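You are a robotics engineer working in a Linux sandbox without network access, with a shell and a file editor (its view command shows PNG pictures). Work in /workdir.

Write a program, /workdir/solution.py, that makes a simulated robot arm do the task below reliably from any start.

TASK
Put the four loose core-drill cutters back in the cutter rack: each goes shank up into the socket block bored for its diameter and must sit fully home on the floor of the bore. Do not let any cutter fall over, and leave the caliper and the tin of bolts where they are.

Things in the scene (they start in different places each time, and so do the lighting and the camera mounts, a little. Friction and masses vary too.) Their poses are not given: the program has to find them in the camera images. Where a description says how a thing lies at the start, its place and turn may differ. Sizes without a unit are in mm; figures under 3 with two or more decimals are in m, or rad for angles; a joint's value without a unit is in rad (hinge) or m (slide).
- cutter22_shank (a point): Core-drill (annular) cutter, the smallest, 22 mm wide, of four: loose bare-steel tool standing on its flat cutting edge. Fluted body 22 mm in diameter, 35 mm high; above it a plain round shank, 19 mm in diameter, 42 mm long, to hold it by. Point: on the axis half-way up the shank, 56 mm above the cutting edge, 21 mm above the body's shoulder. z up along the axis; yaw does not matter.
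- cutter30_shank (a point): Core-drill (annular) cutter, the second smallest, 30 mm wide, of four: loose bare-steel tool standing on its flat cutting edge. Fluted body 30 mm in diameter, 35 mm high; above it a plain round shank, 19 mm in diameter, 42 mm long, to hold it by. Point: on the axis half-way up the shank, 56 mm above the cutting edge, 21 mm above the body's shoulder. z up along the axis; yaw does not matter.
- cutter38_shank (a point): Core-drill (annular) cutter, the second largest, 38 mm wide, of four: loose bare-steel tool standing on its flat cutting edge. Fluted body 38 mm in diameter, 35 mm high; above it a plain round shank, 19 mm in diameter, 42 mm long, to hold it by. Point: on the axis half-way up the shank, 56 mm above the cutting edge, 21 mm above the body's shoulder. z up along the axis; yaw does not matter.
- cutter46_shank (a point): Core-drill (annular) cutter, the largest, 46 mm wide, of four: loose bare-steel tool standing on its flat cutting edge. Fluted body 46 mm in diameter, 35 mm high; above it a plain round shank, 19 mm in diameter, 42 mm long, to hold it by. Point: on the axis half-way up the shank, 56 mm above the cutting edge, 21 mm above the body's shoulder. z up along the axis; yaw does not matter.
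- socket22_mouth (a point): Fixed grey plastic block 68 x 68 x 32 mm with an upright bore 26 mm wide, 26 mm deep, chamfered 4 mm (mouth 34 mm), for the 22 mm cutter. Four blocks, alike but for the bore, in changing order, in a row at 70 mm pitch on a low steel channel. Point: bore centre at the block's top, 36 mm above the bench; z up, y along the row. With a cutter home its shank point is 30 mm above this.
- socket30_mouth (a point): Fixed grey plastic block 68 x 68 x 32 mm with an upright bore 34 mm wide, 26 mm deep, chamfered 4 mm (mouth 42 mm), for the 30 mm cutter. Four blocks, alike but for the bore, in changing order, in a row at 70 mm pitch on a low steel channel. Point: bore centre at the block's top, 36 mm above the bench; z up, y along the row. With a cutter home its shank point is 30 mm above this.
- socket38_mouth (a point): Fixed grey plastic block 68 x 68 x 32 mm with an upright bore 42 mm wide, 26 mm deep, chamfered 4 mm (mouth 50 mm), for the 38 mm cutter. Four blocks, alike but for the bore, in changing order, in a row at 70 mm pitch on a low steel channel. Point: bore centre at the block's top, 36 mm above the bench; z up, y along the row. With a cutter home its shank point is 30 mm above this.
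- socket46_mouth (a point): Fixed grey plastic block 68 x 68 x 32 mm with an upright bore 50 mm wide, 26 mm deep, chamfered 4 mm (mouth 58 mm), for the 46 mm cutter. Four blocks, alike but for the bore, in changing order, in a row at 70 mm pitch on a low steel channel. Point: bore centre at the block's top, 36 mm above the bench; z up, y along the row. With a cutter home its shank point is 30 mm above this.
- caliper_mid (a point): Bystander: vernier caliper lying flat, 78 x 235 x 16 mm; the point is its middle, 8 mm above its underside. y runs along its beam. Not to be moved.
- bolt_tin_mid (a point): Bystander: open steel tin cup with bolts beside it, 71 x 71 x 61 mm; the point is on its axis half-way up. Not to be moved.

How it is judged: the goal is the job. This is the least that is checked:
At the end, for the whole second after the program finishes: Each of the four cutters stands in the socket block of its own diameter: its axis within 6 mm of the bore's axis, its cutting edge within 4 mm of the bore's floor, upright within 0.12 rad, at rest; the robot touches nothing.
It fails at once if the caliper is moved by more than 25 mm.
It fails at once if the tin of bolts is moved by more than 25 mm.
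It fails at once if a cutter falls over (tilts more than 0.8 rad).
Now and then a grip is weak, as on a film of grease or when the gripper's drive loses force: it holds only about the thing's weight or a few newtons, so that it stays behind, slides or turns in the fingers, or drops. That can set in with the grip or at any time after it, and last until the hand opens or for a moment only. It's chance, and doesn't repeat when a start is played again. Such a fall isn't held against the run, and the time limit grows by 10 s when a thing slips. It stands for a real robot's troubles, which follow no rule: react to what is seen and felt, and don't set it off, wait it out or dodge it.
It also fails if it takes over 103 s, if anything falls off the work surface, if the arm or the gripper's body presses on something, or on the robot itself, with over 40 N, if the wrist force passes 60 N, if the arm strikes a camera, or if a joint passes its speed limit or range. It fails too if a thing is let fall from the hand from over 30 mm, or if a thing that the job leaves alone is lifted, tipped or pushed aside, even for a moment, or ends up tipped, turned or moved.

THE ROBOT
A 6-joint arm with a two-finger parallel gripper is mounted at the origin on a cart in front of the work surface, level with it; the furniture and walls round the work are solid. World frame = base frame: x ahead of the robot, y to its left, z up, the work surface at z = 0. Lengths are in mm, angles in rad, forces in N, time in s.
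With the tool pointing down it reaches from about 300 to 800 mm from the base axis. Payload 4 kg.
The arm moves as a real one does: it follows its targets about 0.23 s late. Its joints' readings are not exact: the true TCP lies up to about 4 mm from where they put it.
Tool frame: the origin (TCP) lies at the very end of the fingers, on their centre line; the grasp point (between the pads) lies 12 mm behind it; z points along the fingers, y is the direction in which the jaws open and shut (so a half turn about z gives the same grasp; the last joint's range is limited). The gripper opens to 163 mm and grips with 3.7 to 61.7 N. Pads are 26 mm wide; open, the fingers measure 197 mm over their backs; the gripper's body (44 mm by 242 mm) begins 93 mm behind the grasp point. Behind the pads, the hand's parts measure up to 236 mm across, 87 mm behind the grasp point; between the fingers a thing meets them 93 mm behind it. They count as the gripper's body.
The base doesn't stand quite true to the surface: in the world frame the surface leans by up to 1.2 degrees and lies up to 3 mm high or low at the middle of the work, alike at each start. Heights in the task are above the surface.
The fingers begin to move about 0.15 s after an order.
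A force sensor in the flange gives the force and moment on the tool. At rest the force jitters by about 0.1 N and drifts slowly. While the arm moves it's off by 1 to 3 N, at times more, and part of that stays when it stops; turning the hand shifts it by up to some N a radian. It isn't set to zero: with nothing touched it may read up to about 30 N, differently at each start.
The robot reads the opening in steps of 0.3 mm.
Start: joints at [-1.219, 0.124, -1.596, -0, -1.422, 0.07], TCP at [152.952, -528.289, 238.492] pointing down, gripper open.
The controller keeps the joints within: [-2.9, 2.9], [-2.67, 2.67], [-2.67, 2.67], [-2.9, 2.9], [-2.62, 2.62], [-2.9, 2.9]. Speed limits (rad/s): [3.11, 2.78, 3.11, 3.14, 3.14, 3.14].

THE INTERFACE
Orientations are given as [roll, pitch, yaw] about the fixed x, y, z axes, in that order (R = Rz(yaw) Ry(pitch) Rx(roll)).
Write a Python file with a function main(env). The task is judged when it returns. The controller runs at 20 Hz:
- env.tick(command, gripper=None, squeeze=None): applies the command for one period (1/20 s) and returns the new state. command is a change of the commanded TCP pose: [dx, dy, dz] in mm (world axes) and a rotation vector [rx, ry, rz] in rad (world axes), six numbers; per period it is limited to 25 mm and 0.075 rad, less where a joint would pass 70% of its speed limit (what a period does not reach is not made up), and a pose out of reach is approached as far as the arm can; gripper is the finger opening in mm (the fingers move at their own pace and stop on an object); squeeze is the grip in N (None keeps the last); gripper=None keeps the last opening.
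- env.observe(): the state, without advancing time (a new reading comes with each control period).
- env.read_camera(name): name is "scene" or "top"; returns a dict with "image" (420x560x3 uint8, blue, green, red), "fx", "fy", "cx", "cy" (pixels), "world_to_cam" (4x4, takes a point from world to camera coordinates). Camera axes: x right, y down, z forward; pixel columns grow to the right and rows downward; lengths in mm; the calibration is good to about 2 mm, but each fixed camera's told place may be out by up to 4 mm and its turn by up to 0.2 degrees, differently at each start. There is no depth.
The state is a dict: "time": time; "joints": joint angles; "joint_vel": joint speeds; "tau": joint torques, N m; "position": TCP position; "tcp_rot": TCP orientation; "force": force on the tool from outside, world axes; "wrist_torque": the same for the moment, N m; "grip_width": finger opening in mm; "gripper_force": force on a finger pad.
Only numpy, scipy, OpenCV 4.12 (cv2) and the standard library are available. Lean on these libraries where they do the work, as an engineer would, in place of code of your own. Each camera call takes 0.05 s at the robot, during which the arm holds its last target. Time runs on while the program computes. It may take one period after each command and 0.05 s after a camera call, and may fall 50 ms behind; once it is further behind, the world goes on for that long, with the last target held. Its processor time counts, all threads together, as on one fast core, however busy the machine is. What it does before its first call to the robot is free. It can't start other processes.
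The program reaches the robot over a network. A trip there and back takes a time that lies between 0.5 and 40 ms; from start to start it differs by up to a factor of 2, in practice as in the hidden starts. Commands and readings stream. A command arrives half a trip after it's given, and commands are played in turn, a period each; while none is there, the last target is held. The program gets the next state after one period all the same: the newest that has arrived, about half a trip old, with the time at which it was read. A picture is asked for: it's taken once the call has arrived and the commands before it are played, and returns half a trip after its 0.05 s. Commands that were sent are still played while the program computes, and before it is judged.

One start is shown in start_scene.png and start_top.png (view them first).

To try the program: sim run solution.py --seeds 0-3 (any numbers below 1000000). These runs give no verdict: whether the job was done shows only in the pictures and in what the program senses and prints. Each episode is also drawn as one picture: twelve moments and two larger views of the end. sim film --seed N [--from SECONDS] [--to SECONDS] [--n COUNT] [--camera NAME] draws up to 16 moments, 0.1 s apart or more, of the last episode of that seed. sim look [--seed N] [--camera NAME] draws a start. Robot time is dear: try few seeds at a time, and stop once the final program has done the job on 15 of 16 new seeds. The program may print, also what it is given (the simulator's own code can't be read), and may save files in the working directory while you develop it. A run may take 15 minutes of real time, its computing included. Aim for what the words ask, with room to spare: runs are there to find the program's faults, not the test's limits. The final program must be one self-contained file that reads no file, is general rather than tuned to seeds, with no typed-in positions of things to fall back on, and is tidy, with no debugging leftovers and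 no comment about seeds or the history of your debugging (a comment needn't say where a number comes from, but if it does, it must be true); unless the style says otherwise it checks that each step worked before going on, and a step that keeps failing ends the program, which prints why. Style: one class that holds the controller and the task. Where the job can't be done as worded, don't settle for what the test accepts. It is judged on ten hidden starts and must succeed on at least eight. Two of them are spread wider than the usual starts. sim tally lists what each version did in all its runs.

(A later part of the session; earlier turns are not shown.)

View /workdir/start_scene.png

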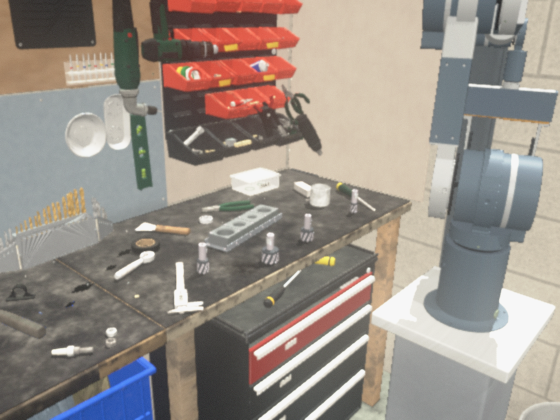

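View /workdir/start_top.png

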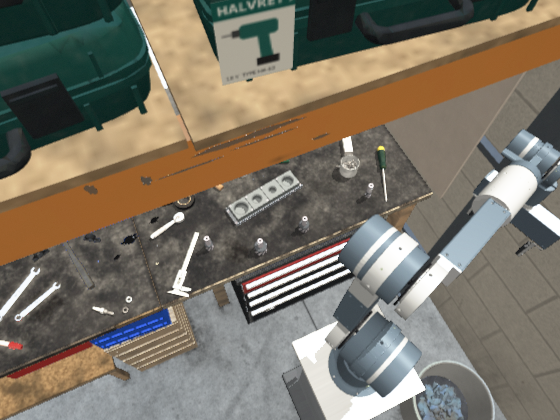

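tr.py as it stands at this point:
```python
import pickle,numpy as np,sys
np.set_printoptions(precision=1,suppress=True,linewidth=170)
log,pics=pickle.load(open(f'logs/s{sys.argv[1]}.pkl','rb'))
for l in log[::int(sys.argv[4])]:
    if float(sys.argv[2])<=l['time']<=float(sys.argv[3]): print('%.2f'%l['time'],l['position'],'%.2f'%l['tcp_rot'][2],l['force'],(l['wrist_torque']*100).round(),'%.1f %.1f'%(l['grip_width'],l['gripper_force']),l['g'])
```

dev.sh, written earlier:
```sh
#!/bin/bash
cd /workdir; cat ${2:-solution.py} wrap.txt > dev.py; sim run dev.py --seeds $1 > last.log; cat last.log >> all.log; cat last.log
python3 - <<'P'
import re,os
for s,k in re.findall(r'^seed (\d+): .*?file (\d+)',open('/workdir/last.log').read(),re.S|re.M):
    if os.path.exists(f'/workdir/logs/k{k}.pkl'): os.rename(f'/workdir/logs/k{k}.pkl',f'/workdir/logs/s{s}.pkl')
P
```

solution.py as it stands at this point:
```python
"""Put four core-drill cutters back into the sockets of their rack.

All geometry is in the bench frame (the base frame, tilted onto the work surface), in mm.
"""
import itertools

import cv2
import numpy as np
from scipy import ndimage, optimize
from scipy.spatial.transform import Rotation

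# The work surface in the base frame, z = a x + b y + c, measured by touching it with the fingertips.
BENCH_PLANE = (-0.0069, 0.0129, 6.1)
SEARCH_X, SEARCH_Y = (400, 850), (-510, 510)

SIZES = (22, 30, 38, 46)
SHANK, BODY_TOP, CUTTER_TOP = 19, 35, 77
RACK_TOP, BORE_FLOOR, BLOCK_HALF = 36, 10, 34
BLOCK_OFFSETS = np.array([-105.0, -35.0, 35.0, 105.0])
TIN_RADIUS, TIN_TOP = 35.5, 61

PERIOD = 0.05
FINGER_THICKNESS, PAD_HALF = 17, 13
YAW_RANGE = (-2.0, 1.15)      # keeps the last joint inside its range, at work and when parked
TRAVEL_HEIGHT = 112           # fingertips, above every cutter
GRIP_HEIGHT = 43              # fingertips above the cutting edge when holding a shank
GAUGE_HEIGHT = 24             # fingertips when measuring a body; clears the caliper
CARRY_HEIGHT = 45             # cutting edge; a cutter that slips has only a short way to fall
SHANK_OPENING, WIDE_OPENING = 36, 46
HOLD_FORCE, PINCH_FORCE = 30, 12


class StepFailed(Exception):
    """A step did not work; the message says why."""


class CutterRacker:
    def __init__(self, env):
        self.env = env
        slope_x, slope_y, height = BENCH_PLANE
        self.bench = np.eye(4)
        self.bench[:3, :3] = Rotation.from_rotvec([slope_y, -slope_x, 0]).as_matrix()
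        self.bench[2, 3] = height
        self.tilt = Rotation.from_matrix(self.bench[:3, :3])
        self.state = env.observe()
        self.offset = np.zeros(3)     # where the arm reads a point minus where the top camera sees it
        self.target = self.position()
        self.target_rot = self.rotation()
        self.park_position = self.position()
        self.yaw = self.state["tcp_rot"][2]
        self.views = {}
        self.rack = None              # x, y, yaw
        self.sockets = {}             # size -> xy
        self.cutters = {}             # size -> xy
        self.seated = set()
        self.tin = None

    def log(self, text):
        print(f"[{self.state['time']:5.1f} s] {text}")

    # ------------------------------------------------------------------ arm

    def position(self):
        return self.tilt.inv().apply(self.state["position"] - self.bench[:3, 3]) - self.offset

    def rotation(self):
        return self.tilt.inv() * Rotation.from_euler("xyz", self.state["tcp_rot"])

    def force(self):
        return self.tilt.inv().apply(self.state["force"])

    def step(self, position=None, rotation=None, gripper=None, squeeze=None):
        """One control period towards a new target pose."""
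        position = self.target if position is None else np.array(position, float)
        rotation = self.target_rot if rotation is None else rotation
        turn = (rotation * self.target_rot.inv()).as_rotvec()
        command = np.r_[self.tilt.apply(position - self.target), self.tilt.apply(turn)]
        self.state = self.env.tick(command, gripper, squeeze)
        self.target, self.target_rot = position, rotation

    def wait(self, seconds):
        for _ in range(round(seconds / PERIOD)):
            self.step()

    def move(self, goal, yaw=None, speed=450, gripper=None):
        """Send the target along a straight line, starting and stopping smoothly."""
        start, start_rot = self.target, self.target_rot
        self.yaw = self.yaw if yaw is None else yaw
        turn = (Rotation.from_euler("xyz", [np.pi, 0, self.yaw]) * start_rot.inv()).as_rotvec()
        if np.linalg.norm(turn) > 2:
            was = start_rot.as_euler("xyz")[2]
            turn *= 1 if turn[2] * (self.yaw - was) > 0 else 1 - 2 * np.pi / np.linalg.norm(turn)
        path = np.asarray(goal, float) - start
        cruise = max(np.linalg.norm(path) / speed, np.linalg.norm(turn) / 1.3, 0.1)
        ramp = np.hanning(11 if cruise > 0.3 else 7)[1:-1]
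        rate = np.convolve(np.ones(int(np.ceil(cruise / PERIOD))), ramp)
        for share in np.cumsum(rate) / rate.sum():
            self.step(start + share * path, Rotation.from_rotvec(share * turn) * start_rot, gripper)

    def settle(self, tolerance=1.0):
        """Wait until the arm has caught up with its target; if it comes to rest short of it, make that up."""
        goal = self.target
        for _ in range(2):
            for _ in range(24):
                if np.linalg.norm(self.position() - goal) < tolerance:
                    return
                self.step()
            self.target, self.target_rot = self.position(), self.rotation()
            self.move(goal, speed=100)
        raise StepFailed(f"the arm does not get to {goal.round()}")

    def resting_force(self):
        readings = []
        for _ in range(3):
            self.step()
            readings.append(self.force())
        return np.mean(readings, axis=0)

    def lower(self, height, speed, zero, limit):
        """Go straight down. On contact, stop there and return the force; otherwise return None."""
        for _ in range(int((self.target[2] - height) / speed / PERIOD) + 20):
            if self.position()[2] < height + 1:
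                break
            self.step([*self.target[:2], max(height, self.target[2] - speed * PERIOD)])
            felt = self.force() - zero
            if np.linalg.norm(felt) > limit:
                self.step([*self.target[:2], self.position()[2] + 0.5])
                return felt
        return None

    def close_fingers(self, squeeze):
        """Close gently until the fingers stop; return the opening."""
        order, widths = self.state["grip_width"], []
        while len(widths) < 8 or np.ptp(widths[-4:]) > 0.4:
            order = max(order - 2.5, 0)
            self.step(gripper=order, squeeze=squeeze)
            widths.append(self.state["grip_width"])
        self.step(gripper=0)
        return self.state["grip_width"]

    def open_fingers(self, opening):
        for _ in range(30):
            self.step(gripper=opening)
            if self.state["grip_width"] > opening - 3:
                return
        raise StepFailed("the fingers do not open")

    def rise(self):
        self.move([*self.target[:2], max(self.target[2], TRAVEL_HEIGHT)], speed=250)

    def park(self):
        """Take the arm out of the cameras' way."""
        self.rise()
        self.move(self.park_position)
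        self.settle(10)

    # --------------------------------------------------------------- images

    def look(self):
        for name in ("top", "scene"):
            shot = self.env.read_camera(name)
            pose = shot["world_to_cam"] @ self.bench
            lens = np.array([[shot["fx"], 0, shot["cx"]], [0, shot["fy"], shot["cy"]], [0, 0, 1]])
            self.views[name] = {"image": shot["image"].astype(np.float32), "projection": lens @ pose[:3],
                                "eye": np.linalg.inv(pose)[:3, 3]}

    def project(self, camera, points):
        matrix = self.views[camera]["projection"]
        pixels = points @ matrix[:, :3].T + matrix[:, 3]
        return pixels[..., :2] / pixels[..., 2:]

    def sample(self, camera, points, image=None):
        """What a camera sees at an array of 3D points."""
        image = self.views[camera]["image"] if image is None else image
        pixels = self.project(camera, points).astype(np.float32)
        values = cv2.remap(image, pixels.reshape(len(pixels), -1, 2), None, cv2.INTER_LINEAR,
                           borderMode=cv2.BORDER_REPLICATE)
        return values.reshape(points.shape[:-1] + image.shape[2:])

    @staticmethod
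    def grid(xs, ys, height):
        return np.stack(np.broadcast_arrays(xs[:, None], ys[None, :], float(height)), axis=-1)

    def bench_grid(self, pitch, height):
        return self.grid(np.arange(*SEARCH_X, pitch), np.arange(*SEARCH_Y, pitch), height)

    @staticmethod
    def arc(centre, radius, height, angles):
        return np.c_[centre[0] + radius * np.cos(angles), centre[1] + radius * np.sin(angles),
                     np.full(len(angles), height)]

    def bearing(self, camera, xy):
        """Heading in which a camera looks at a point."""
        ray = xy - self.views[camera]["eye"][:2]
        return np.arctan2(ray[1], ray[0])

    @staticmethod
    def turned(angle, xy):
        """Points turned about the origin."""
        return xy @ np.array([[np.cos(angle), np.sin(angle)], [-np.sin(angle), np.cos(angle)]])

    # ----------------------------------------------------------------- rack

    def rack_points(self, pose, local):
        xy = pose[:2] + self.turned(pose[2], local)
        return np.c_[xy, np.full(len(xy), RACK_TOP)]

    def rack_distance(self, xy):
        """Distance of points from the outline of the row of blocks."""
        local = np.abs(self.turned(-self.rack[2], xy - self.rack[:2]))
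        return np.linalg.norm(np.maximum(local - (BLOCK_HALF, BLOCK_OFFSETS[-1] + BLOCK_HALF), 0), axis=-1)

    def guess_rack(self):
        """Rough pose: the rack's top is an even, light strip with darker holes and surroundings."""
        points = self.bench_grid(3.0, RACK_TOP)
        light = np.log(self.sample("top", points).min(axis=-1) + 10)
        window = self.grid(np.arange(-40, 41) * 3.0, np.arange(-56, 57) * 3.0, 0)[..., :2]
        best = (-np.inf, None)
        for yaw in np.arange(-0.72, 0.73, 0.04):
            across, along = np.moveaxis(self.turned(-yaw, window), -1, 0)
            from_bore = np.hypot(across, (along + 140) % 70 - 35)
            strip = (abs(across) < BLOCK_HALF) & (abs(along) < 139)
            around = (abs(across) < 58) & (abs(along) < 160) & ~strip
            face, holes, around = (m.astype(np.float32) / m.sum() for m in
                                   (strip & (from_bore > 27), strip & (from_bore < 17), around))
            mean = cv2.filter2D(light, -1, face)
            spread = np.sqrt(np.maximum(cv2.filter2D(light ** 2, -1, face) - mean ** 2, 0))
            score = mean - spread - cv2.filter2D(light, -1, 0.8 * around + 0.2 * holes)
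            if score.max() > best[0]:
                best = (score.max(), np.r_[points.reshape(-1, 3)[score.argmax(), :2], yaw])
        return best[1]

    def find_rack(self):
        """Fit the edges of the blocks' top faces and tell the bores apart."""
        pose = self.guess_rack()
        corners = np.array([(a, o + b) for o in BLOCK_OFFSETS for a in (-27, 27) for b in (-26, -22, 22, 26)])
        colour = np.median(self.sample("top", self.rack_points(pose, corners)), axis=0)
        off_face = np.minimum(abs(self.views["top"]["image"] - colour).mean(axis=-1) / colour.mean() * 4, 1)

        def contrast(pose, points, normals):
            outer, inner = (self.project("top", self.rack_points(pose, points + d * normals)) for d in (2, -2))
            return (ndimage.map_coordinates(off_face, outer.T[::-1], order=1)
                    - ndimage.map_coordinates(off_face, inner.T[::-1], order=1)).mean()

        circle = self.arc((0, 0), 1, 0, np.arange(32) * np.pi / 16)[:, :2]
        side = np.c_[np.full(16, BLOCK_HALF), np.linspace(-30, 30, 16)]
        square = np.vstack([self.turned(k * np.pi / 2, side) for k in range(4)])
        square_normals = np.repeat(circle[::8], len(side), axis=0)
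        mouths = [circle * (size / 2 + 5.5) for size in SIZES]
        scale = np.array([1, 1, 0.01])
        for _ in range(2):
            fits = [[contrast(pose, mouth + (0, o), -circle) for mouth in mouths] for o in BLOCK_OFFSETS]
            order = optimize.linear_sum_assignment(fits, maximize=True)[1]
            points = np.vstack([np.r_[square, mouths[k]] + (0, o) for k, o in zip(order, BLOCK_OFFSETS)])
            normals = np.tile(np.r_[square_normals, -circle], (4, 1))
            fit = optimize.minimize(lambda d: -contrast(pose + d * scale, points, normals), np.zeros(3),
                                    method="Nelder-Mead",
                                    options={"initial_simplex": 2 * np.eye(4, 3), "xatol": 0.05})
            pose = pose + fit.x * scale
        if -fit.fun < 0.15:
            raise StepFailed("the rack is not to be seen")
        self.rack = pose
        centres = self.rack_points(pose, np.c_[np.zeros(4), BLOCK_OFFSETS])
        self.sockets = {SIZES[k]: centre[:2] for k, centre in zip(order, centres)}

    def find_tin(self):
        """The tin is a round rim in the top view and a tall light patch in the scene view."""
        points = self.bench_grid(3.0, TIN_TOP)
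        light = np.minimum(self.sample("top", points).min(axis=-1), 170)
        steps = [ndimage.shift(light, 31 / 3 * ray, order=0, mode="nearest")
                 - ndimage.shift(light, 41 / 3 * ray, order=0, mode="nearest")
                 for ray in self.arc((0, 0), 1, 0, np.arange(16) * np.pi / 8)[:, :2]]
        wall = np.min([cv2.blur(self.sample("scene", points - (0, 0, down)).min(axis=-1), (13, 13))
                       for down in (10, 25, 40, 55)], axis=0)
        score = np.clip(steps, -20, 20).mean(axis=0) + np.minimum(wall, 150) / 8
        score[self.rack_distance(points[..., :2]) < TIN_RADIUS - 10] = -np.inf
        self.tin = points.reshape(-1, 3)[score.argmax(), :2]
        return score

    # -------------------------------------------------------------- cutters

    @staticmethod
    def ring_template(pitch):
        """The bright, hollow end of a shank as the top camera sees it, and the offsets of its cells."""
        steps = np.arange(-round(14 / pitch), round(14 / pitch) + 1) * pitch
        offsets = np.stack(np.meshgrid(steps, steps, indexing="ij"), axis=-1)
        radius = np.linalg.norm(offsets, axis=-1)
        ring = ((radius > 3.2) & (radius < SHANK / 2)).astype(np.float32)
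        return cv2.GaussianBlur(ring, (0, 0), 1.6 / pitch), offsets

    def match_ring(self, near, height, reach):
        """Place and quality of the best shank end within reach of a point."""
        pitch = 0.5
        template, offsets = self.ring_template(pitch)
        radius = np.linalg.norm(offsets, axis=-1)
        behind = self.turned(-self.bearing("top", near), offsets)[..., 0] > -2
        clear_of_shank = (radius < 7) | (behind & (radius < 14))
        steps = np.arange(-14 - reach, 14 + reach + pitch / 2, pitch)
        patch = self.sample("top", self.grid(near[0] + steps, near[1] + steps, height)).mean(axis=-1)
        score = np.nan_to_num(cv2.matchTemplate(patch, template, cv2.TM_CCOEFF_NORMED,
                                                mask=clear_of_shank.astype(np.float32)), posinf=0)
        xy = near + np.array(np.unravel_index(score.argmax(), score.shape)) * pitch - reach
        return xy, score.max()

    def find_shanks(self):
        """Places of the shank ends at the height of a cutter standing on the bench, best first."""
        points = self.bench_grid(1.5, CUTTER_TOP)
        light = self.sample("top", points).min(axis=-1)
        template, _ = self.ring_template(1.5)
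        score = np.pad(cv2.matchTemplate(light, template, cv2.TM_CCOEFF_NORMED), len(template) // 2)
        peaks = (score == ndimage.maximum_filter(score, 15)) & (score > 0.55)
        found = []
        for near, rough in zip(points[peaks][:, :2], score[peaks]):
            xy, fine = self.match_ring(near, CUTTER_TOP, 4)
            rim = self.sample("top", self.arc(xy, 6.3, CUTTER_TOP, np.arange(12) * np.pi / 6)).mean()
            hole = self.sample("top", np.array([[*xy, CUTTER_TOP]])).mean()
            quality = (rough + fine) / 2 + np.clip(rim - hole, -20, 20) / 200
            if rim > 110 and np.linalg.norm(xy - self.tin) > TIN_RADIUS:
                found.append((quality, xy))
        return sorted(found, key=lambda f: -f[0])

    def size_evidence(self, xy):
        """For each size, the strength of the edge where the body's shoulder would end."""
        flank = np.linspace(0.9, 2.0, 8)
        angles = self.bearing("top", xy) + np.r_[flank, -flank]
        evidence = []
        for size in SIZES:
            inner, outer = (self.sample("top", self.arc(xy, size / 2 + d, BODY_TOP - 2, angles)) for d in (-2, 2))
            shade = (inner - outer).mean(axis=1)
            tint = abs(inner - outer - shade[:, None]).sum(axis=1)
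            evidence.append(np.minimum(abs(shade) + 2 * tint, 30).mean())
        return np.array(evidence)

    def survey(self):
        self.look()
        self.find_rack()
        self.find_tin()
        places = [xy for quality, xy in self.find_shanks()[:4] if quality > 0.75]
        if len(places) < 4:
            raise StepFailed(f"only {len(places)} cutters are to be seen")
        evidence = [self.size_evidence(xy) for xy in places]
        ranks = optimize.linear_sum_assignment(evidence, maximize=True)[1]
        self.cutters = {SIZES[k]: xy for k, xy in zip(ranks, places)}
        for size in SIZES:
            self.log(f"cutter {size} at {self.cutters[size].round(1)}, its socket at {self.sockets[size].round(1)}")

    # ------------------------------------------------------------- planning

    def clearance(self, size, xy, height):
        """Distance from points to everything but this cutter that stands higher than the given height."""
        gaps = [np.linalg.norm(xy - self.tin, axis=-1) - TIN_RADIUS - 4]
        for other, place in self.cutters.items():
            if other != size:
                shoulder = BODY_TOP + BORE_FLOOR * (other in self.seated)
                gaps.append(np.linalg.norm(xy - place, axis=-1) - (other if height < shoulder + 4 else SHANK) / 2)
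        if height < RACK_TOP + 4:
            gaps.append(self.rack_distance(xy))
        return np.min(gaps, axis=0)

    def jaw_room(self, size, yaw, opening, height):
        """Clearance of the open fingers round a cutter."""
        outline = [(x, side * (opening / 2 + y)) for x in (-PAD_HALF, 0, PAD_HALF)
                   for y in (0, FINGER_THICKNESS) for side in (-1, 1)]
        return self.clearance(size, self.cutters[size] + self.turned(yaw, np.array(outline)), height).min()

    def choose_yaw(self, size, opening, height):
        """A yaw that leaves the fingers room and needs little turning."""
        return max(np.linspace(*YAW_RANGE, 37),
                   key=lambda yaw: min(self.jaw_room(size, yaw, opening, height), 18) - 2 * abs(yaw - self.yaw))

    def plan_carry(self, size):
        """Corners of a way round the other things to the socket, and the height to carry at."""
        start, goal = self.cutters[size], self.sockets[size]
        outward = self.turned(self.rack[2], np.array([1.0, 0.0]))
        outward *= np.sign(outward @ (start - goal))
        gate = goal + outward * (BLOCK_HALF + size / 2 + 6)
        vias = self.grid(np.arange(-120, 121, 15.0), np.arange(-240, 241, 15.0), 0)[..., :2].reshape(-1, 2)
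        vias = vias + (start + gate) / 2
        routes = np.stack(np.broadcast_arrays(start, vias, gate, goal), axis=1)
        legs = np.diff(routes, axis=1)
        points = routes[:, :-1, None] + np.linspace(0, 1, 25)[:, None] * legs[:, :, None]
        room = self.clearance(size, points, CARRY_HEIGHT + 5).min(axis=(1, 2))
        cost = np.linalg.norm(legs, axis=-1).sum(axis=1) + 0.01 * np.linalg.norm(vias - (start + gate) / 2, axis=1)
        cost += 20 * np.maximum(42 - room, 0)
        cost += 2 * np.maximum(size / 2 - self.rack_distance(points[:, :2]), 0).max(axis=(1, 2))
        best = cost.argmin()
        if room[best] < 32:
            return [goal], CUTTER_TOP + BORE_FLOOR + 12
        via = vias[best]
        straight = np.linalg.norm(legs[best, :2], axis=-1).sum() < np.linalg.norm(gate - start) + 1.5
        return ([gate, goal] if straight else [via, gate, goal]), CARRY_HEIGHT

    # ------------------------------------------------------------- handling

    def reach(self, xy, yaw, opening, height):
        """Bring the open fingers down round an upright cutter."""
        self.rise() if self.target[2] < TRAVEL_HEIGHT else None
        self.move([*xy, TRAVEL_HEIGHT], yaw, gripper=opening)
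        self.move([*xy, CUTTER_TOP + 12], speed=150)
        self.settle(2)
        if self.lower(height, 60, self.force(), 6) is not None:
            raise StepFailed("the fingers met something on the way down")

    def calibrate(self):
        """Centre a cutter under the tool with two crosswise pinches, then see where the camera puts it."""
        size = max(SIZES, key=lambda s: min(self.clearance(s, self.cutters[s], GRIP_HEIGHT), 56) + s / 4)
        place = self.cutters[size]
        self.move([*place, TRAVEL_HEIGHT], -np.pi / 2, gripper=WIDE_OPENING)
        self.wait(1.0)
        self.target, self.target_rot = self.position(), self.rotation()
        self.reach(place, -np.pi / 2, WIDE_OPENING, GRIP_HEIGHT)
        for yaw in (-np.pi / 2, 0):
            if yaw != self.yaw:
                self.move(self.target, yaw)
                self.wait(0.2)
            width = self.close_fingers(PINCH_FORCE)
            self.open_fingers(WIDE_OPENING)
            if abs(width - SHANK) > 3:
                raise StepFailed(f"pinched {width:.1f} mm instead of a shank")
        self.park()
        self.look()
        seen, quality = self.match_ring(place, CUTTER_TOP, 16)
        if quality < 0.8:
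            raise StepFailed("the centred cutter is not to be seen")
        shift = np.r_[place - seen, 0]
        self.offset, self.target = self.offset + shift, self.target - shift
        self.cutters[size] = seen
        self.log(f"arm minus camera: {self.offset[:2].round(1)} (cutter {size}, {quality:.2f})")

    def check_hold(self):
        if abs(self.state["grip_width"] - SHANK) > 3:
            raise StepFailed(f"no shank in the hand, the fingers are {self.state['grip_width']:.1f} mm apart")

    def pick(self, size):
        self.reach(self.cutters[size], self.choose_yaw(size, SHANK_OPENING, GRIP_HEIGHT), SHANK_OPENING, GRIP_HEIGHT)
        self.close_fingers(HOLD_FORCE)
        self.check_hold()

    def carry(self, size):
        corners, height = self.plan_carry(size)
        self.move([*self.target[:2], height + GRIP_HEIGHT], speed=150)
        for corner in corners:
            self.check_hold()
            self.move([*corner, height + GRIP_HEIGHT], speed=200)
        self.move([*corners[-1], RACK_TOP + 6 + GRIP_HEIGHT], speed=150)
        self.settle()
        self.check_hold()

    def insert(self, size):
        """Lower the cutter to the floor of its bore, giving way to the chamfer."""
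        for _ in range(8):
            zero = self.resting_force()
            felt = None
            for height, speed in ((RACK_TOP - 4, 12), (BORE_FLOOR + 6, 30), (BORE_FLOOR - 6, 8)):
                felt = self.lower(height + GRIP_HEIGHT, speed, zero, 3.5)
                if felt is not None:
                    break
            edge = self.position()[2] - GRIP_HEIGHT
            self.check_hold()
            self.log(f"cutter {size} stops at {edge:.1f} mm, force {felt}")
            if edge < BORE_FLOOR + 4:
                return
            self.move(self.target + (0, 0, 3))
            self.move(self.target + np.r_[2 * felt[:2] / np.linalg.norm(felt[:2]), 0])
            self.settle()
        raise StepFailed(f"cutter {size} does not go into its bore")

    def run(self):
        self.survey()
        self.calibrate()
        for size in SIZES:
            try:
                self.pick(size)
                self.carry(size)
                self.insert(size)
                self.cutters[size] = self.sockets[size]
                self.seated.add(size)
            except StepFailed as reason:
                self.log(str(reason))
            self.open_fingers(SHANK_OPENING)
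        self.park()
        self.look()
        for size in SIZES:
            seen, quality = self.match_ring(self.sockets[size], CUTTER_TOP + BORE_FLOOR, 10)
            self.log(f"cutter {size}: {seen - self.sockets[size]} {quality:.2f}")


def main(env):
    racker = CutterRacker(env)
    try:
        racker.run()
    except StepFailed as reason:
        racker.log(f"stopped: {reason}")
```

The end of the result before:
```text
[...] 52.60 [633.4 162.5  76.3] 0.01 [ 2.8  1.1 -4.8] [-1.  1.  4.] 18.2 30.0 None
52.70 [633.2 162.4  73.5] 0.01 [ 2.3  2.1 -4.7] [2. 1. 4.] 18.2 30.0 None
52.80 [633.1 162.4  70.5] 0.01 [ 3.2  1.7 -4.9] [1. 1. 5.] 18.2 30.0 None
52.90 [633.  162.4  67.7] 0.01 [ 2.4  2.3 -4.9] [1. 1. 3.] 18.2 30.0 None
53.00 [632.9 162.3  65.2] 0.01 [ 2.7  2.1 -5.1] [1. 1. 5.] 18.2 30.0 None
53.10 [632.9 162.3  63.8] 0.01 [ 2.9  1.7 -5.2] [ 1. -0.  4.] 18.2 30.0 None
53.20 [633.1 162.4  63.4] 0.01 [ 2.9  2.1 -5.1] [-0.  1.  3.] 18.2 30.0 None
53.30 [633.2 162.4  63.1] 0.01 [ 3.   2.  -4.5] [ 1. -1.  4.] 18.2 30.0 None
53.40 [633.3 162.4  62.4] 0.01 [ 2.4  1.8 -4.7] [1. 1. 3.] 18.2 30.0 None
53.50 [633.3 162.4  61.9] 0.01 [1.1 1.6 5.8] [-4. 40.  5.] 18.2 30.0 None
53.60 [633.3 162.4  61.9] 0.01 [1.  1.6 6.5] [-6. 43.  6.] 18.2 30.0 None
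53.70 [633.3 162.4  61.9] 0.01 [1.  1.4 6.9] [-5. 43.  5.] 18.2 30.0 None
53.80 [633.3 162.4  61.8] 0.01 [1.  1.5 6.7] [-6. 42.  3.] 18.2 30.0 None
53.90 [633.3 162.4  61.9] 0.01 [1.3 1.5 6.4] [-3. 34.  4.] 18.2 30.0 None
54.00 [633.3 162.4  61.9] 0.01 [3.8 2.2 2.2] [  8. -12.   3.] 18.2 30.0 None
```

```bash
cd /workdir; python3 tr.py 1 48.1 48.5 1; python3 - <<'E'
s=open('solution.py').read()
a=s.index('PERIOD = ');b=s.index('class StepFailed')
s=s[:a]+'''PERIOD = 0.05
FINGER_THICKNESS, PAD_HALF = 17, 13
YAW_RANGE = (-2.0, 1.15)      # keeps the last joint inside its range, at work and when parked
PARK = (150, -400, 220)       # out of both cameras' way, and clear of the shelving post at any yaw
BASE_CLEARANCE = 400          # free moves bend round the arm's own base at this radius

# Heights of the fingertips.
TRAVEL_HEIGHT = 112           # above every cutter
GRIP_HEIGHT = 42              # on a shank, above the cutting edge
GAUGE_HEIGHT = 24             # on a body; clears the caliper
HOME_HEIGHT = 57              # the tips get this low round a shank only if the body is well inside its bore
# Heights of a carried cutter's edge.
CARRY_HEIGHT = 45             # over the bench: a short way to fall
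CROSS_HEIGHT = 73             # over the rack: clears it however far the shank has slid in the fingers
OVER_ALL_HEIGHT = 122         # the same for the other cutters, when there is no way round them

SHANK_OPENING, WIDE_OPENING, BODY_OPENING = 36, 52, 58
HOLD_FORCE, PINCH_FORCE, SLIDING_FORCE = 20, 10, 5
TRIES = 4


'''+s[b:]
s=s.replace("        self.park_position = self.position()\n","        self.holding = False\n")
s=s.replace('''        self.target, self.target_rot = position, rotation
''','''        self.target, self.target_rot = position, rotation
        if self.holding and self.state["grip_width"] < SHANK - 5:
            self.holding = False
            raise StepFailed("the cutter has slipped out of the fingers")
''')
s=s.replace('''speed=450, gripper=None):
        """Send the target along a straight line, starting and stopping smoothly."""''','''speed=450, gripper=None):
        """Send the target along a line, starting and stopping smoothly."""''')
s=s.replace('''            self.step(start + share * path, Rotation''','''            point = start + share * path
            if 0 < share < 1:
                point[:2] *= max(1, BASE_CLEARANCE / np.linalg.norm(point[:2]))
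            self.step(point, Rotation''').replace('''            if 0 < share < 1:
                point[:2] *=''','''            point[:2] *=''')
a=s.index('    def resting_force');b=s.index('    def close_fingers')
s=s[:a]+'''    def resting_force(self):
        readings = []
        for _ in range(3):
            self.step()
            readings.append(self.force())
        return np.mean(readings, axis=0)

    def lower(self, stages, zero, limit):
        """Go straight down through (height, speed) stages. On contact, stop and return the force; else None."""
        heights = [self.target[2]]
        for height, speed in stages:
            while heights[-1] > height:
                heights.append(max(height, heights[-1] - speed * PERIOD))
        for height in heights[1:] + heights[-1:] * 14:
            self.step([*self.target[:2], height])
            felt = self.force() - zero
            if np.linalg.norm(felt) > limit:
                self.step([*self.target[:2], self.position()[2] + 0.5])
                return felt
            if self.position()[2] < heights[-1] + 1.5:
                break
        return None

'''+s[b:]
s=s.replace('''    def open_fingers(self, opening):
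''','''    def open_fingers(self, opening):
        self.holding = False
''')
s=s.replace('''        self.move([*self.target[:2], max(self.target[2], TRAVEL_HEIGHT)], speed=250)
''','''        if self.target[2] < TRAVEL_HEIGHT - 1:
            self.move([*self.target[:2], TRAVEL_HEIGHT], speed=200)
''')
s=s.replace("self.move(self.park_position)","self.move(PARK)")
a=s.index('    def plan_carry');b=s.index('def main(env)')
s=s[:a]+'''    def plan_carry(self, size):
        """Corners (x, y, height of the cutting edge) of a way round the other things to above the socket."""
        start, goal = self.cutters[size], self.sockets[size]
        outward = self.turned(self.rack[2], np.array([1.0, 0.0]))
        gate = goal + np.copysign(BLOCK_HALF + size / 2 + 8, outward @ (start - goal)) * outward
        detours = self.grid(np.arange(-120, 121, 15.0), np.arange(-240, 241, 15.0), 0)[..., :2].reshape(-1, 2)
        vias = (start + gate) / 2 + detours
        routes = np.stack(np.broadcast_arrays(start, vias, gate, goal), axis=1)
        legs = np.diff(routes, axis=1)
        points = routes[:, :-1, None] + np.linspace(0, 1, 25)[:, None] * legs[:, :, None]
        room = self.clearance(size, points, GRIP_HEIGHT).min(axis=(1, 2))
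        beside_rack = self.rack_distance(points[:, :2]).min(axis=(1, 2)) - size / 2
        cost = (np.linalg.norm(legs, axis=-1).sum(axis=1) + 0.01 * np.linalg.norm(detours, axis=1)
                + 20 * np.maximum(40 - room, 0) + 4 * np.maximum(6 - beside_rack, 0))
        best = cost.argmin()
        if room[best] < max(size / 2 + 6, 22):
            return [(*start, OVER_ALL_HEIGHT), (*goal, OVER_ALL_HEIGHT), (*goal, CROSS_HEIGHT)]
        corners = [start, vias[best], gate] if detours[best].any() else [start, gate]
        if beside_rack[best] < 5:
            return [(*xy, CROSS_HEIGHT) for xy in corners + [goal]]
        return [(*xy, CARRY_HEIGHT) for xy in corners] + [(*gate, CROSS_HEIGHT), (*goal, CROSS_HEIGHT)]

    # ------------------------------------------------------------- handling

    def reach(self, xy, yaw, opening, height):
        """Bring the open fingers down round an upright cutter."""
        self.rise()
        self.move([*xy, TRAVEL_HEIGHT], yaw, gripper=opening)
        self.move([*xy, CUTTER_TOP + 14], speed=150)
        self.settle(2.5)
        if self.lower([(CUTTER_TOP - 6, 40), (height, 60)], self.force(), 7) is not None:
            raise StepFailed("the fingers met something on the way down")

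    def calibrate(self):
        """Centre a cutter under the tool with two crosswise pinches, then see where the camera puts it."""
        size = max(SIZES, key=lambda s: min(self.clearance(s, self.cutters[s], GRIP_HEIGHT), 60) + s / 4)
        place = self.cutters[size]
        self.move([*place, TRAVEL_HEIGHT], -np.pi / 2, gripper=WIDE_OPENING)
        self.wait(0.9)
        self.target, self.target_rot = self.position(), self.rotation()
        self.reach(place, -np.pi / 2, WIDE_OPENING, GRIP_HEIGHT)
        for yaw in (-np.pi / 2, 0):
            if yaw != self.yaw:
                self.move(self.target, yaw)
                self.wait(0.2)
            width = self.close_fingers(PINCH_FORCE)
            self.open_fingers(WIDE_OPENING)
            if abs(width - SHANK) > 3:
                raise StepFailed(f"pinched {width:.1f} mm instead of a shank")
        self.park()
        self.look()
        seen, quality = self.match_ring(place, CUTTER_TOP, 16)
        if quality < 0.8:
            raise StepFailed("the centred cutter is not to be seen")
        shift = np.r_[place - seen, 0]
        self.offset, self.target = self.offset + shift, self.target - shift
        self.cutters[size] = seen
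        self.log(f"arm minus camera: {self.offset[:2].round(1)} (cutter {size}, {quality:.2f})")

    def pick(self, size):
        self.reach(self.cutters[size], self.choose_yaw(size, SHANK_OPENING, GRIP_HEIGHT), SHANK_OPENING, GRIP_HEIGHT)
        width = self.close_fingers(HOLD_FORCE)
        if abs(width - SHANK) > 2:
            raise StepFailed(f"gripped {width:.1f} mm instead of a shank")
        self.holding = True

    def carry(self, corners):
        for x, y, edge in corners:
            self.move([x, y, edge + GRIP_HEIGHT], speed=180)
        self.settle(2.5)

    def insert(self):
        """Lower the held cutter to the floor of the bore below it; return whether it got there."""
        zero = self.resting_force()
        stages = [(RACK_TOP + 6, 35), (RACK_TOP - 5, 15), (BORE_FLOOR + 4, 25), (BORE_FLOOR - 4, 10)]
        felt = self.lower([(edge + GRIP_HEIGHT, speed) for edge, speed in stages], zero, 4)
        self.log(f"stop at {self.position()[2] - GRIP_HEIGHT:.1f} {felt}")
        if self.position()[2] > HOME_HEIGHT - 2:
            # On the chamfer, or slid down in the fingers: a loose grip lets it find the bore and slide back.
            self.step(squeeze=SLIDING_FORCE)
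            self.wait(0.25)
            felt = self.lower([(BORE_FLOOR + GRIP_HEIGHT - 2, 14)], zero, 22)
            self.log(f"loose: stop at {self.position()[2] - GRIP_HEIGHT:.1f} {felt}")
        return self.position()[2] < HOME_HEIGHT

    def run(self):
        self.survey()
        self.calibrate()
        for size in SIZES:
            try:
                self.pick(size)
                self.carry(self.plan_carry(size))
                self.insert()
                self.cutters[size] = self.sockets[size]
                self.seated.add(size)
                self.open_fingers(SHANK_OPENING)
            except StepFailed as reason:
                self.log(f"SLIP {size} {reason} {self.position()}")
                self.park()
                self.look()
        self.park()
        self.look()
        for size in SIZES:
            seen, quality = self.match_ring(self.sockets[size], CUTTER_TOP + BORE_FLOOR, 10)
            self.log(f"cutter {size}: {seen - self.sockets[size]} {quality:.2f}")


'''+s[b:]
s=s.replace('''        for size in SIZES:
            self.log(f"cutter {size} at {self.cutters[size].round(1)}, its socket at {self.sockets[size].round(1)}")
''','')
open('solution.py','w').write(s)
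E
./dev.sh 2-7
```

```text
48.10 [491.5 -77.1  68.6] 0.01 [ 3.5  0.2 -5.3] [2. 1. 4.] 18.2 30.0 None
48.15 [493.2 -77.2  75.3] 0.01 [ 3.6  1.2 -4.5] [-0. -2.  3.] 18.2 30.0 None
48.20 [494.4 -77.3  80.5] 0.01 [ 5.5  2.5 -5.9] [ 1. -1.  5.] 18.2 30.0 None
48.25 [494.7 -77.3  84. ] 0.01 [ 2.9  1.6 -4.5] [ 2. -1.  4.] 18.2 30.0 None
48.30 [494.5 -77.2  86. ] 0.01 [ 3.2  1.6 -4.8] [-1.  2.  4.] 18.5 26.4 None
48.35 [494.1 -76.6  86.8] 0.01 [ 2.7  1.1 -6.6] [-2.  3.  5.] 18.2 30.0 None
48.40 [494.  -75.3  87.3] 0.01 [ 3.1  1.8 -6. ] [-6.  7.  6.] 18.2 30.0 None
48.45 [494.5 -73.   87.9] 0.01 [ 2.2  0.8 -5.5] [-6.  8.  5.] 18.2 30.0 None
48.50 [495.8 -69.5  88.9] 0.01 [ 2.3  1.1 -5.3] [-7.  6.  3.] 18.2 30.0 None
seed 2: ran (61.66 s, 0.62 s of it while the program computed)
  peaks (forces smoothed over 0.04 s; joint_speed as a share of its limit): {'wrist_N': 13.01, 'joint_speed': 0.4}
  printed:
    file 26166
    [ 13.7 s] arm minus camera: [-1.  -2.5] (cutter 46, 0.96)
    [ 23.8 s] stop at 9.9 [-0.9 -1.   7.5]
    [ 33.8 s] stop at 9.9 [-0.4 -1.1  7.8]
    [ 46.4 s] stop at 9.8 [-1.3  0.5 13. ]
    [ 57.5 s] stop at 10.0 [-1.2  1.   7.5]
    [ 60.2 s] cutter 22: [-1.  0.] 0.86
    [ 60.2 s] cutter 30: [0.  0.5] 0.87
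    [ 60.2 s] cutter 38: [-0.5  0. ] 0.86
    [ 60.2 s] cutter 46: [0. 1.] 0.88
seed 3: ran (61.38 s, 0.58 s of it while the program computed)
  peaks (forces smoothed over 0.04 s; joint_speed as a share of its limit): {'wrist_N': 12.09, 'joint_speed': 0.4}
  printed:
    file 297711
    [ 12.7 s] arm minus camera: [1.5 0.5] (cutter 38, 0.93)
    [ 23.4 s] stop at 9.9 [1.3 0.6 6.6]
    [ 34.9 s] stop at 9.8 [-0.9  1.5 12.7]
    [ 45.9 s] stop at 10.0 [-1.1  0.   7.4]
    [ 57.0 s] stop at 10.0 [-1.3  0.2  6.9]
    [ 59.9 s] cutter 22: [-0.5  0. ] 0.71
    [ 59.9 s] cutter 30: [-1.   0.5] 0.70
    [ 59.9 s] cutter 38: [-2.  -0.5] 0.75
    [ 59.9 s] cutter 46: [ 0.  -0.5] 0.74
seed 4: ran (63.23 s, 0.62 s of it while the program computed)
  peaks (forces smoothed over 0.04 s; joint_speed as a share of its limit): {'wrist_N': 24.85, 'joint_speed': 0.4}
  printed:
    file 770680
    [ 12.6 s] arm minus camera: [11.5 -5.5] (cutter 46, 0.92)
    [ 21.1 s] stop at 35.7 [-0.5  1.   5.7]
    [ 22.6 s] loose: stop at 26.5 [-0.2  4.2 23.8]
    [ 33.6 s] stop at 35.8 [0.3 2.  7.6]
    [ 35.0 s] loose: stop at 27.7 [-0.6  2.5 22.7]
    [ 36.5 s] SLIP 30 the fingers do not open [ 651.2 -119.7   69.6]
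    [ 44.0 s] SLIP 38 the cutter has slipped out of the fingers [481.9  -7.   80.3]
    [ 57.4 s] stop at 35.5 [-1.6  2.7 14.3]
    [ 58.7 s] loose: stop at 28.7 [-2.5  2.4 25.7]
    [ 61.8 s] cutter 22: [-0.5  2. ] 0.71
    [ 61.8 s] cutter 30: [ -6. -10.] 0.75
    [ 61.8 s] cutter 38: [ -7. -10.] 0.53
    [ 61.8 s] cutter 46: [-2. -6.] 0.50
seed 5: ran (64.15 s, 0.6 s of it while the program computed)
  peaks (forces smoothed over 0.04 s; joint_speed as a share of its limit): {'wrist_N': 12.32, 'joint_speed': 0.4}
  printed:
    file 115986
    [ 13.4 s] arm minus camera: [ 6.  -1.5] (cutter 46, 0.95)
    [ 25.0 s] stop at 10.0 [-0.8 -1.   6.5]
    [ 36.9 s] stop at 9.9 [-2.4 -0.1 13. ]
    [ 49.0 s] stop at 9.9 [-1.1  0.5  4.8]
    [ 59.6 s] stop at 9.9 [-0.5 -1.1  6.6]
    [ 62.7 s] cutter 22: [-0.5 -1. ] 0.78
    [ 62.7 s] cutter 30: [-0.5 -0.5] 0.73
    [ 62.7 s] cutter 38: [-1.5  1. ] 0.73
    [ 62.7 s] cutter 46: [-0.5 -0.5] 0.82
seed 6: ran (65.48 s, 0.58 s of it while the program computed)
  peaks (forces smoothed over 0.04 s; joint_speed as a share of its limit): {'wrist_N': 11.75, 'joint_speed': 0.4}
  printed:
    file 293740
    [ 14.2 s] arm minus camera: [0.5 0. ] (cutter 46, 0.96)
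    [ 25.8 s] stop at 10.0 [ 0.4 -0.9  6.8]
    [ 38.1 s] stop at 9.9 [-1.1  0.1 12.5]
    [ 48.8 s] stop at 10.0 [-1.5  0.2  5.9]
    [ 61.2 s] stop at 10.0 [0.5 1.2 5.4]
    [ 64.0 s] cutter 22: [-1.   0.5] 0.81
    [ 64.0 s] cutter 30: [-1.   0.5] 0.82
    [ 64.0 s] cutter 38: [-1.5  1.5] 0.82
    [ 64.0 s] cutter 46: [1.5 1. ] 0.81
seed 7: ran (59.64 s, 0.54 s of it while the program computed)
  peaks (forces smoothed over 0.04 s; joint_speed as a share of its limit): {'wrist_N': 11.58, 'joint_speed': 0.4}
  printed:
    file 176448
    [ 12.8 s] arm minus camera: [-1. -4.] (cutter 46, 0.95)
    [ 23.4 s] stop at 9.9 [-1.  -0.1  5.9]
    [ 33.8 s] stop at 10.0 [-0.1 -0.5  6.9]
    [ 43.8 s] stop at 9.9 [-0.4  1.   6.3]
    [ 55.1 s] stop at 10.0 [-0.3  0.5  6.1]
    [ 58.2 s] cutter 22: [-2.5  0. ] 0.80
    [ 58.2 s] cutter 30: [-0.5 -1. ] 0.85
    [ 58.2 s] cutter 38: [ 0.5 -1. ] 0.86
    [ 58.2 s] cutter 46: [-0.5 -0.5] 0.80
seed 2 drawn, picture: /workdir/pics/film_39_2.png
seed 3 drawn, picture: /workdir/pics/film_39_3.png
seed 4 drawn, picture: /workdir/pics/film_39_4.png
seed 5 drawn, picture: /workdir/pics/film_39_5.png
seed 6 drawn, picture: /workdir/pics/film_39_6.png
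seed 7 drawn, picture: /workdir/pics/film_39_7.png
6 run
```

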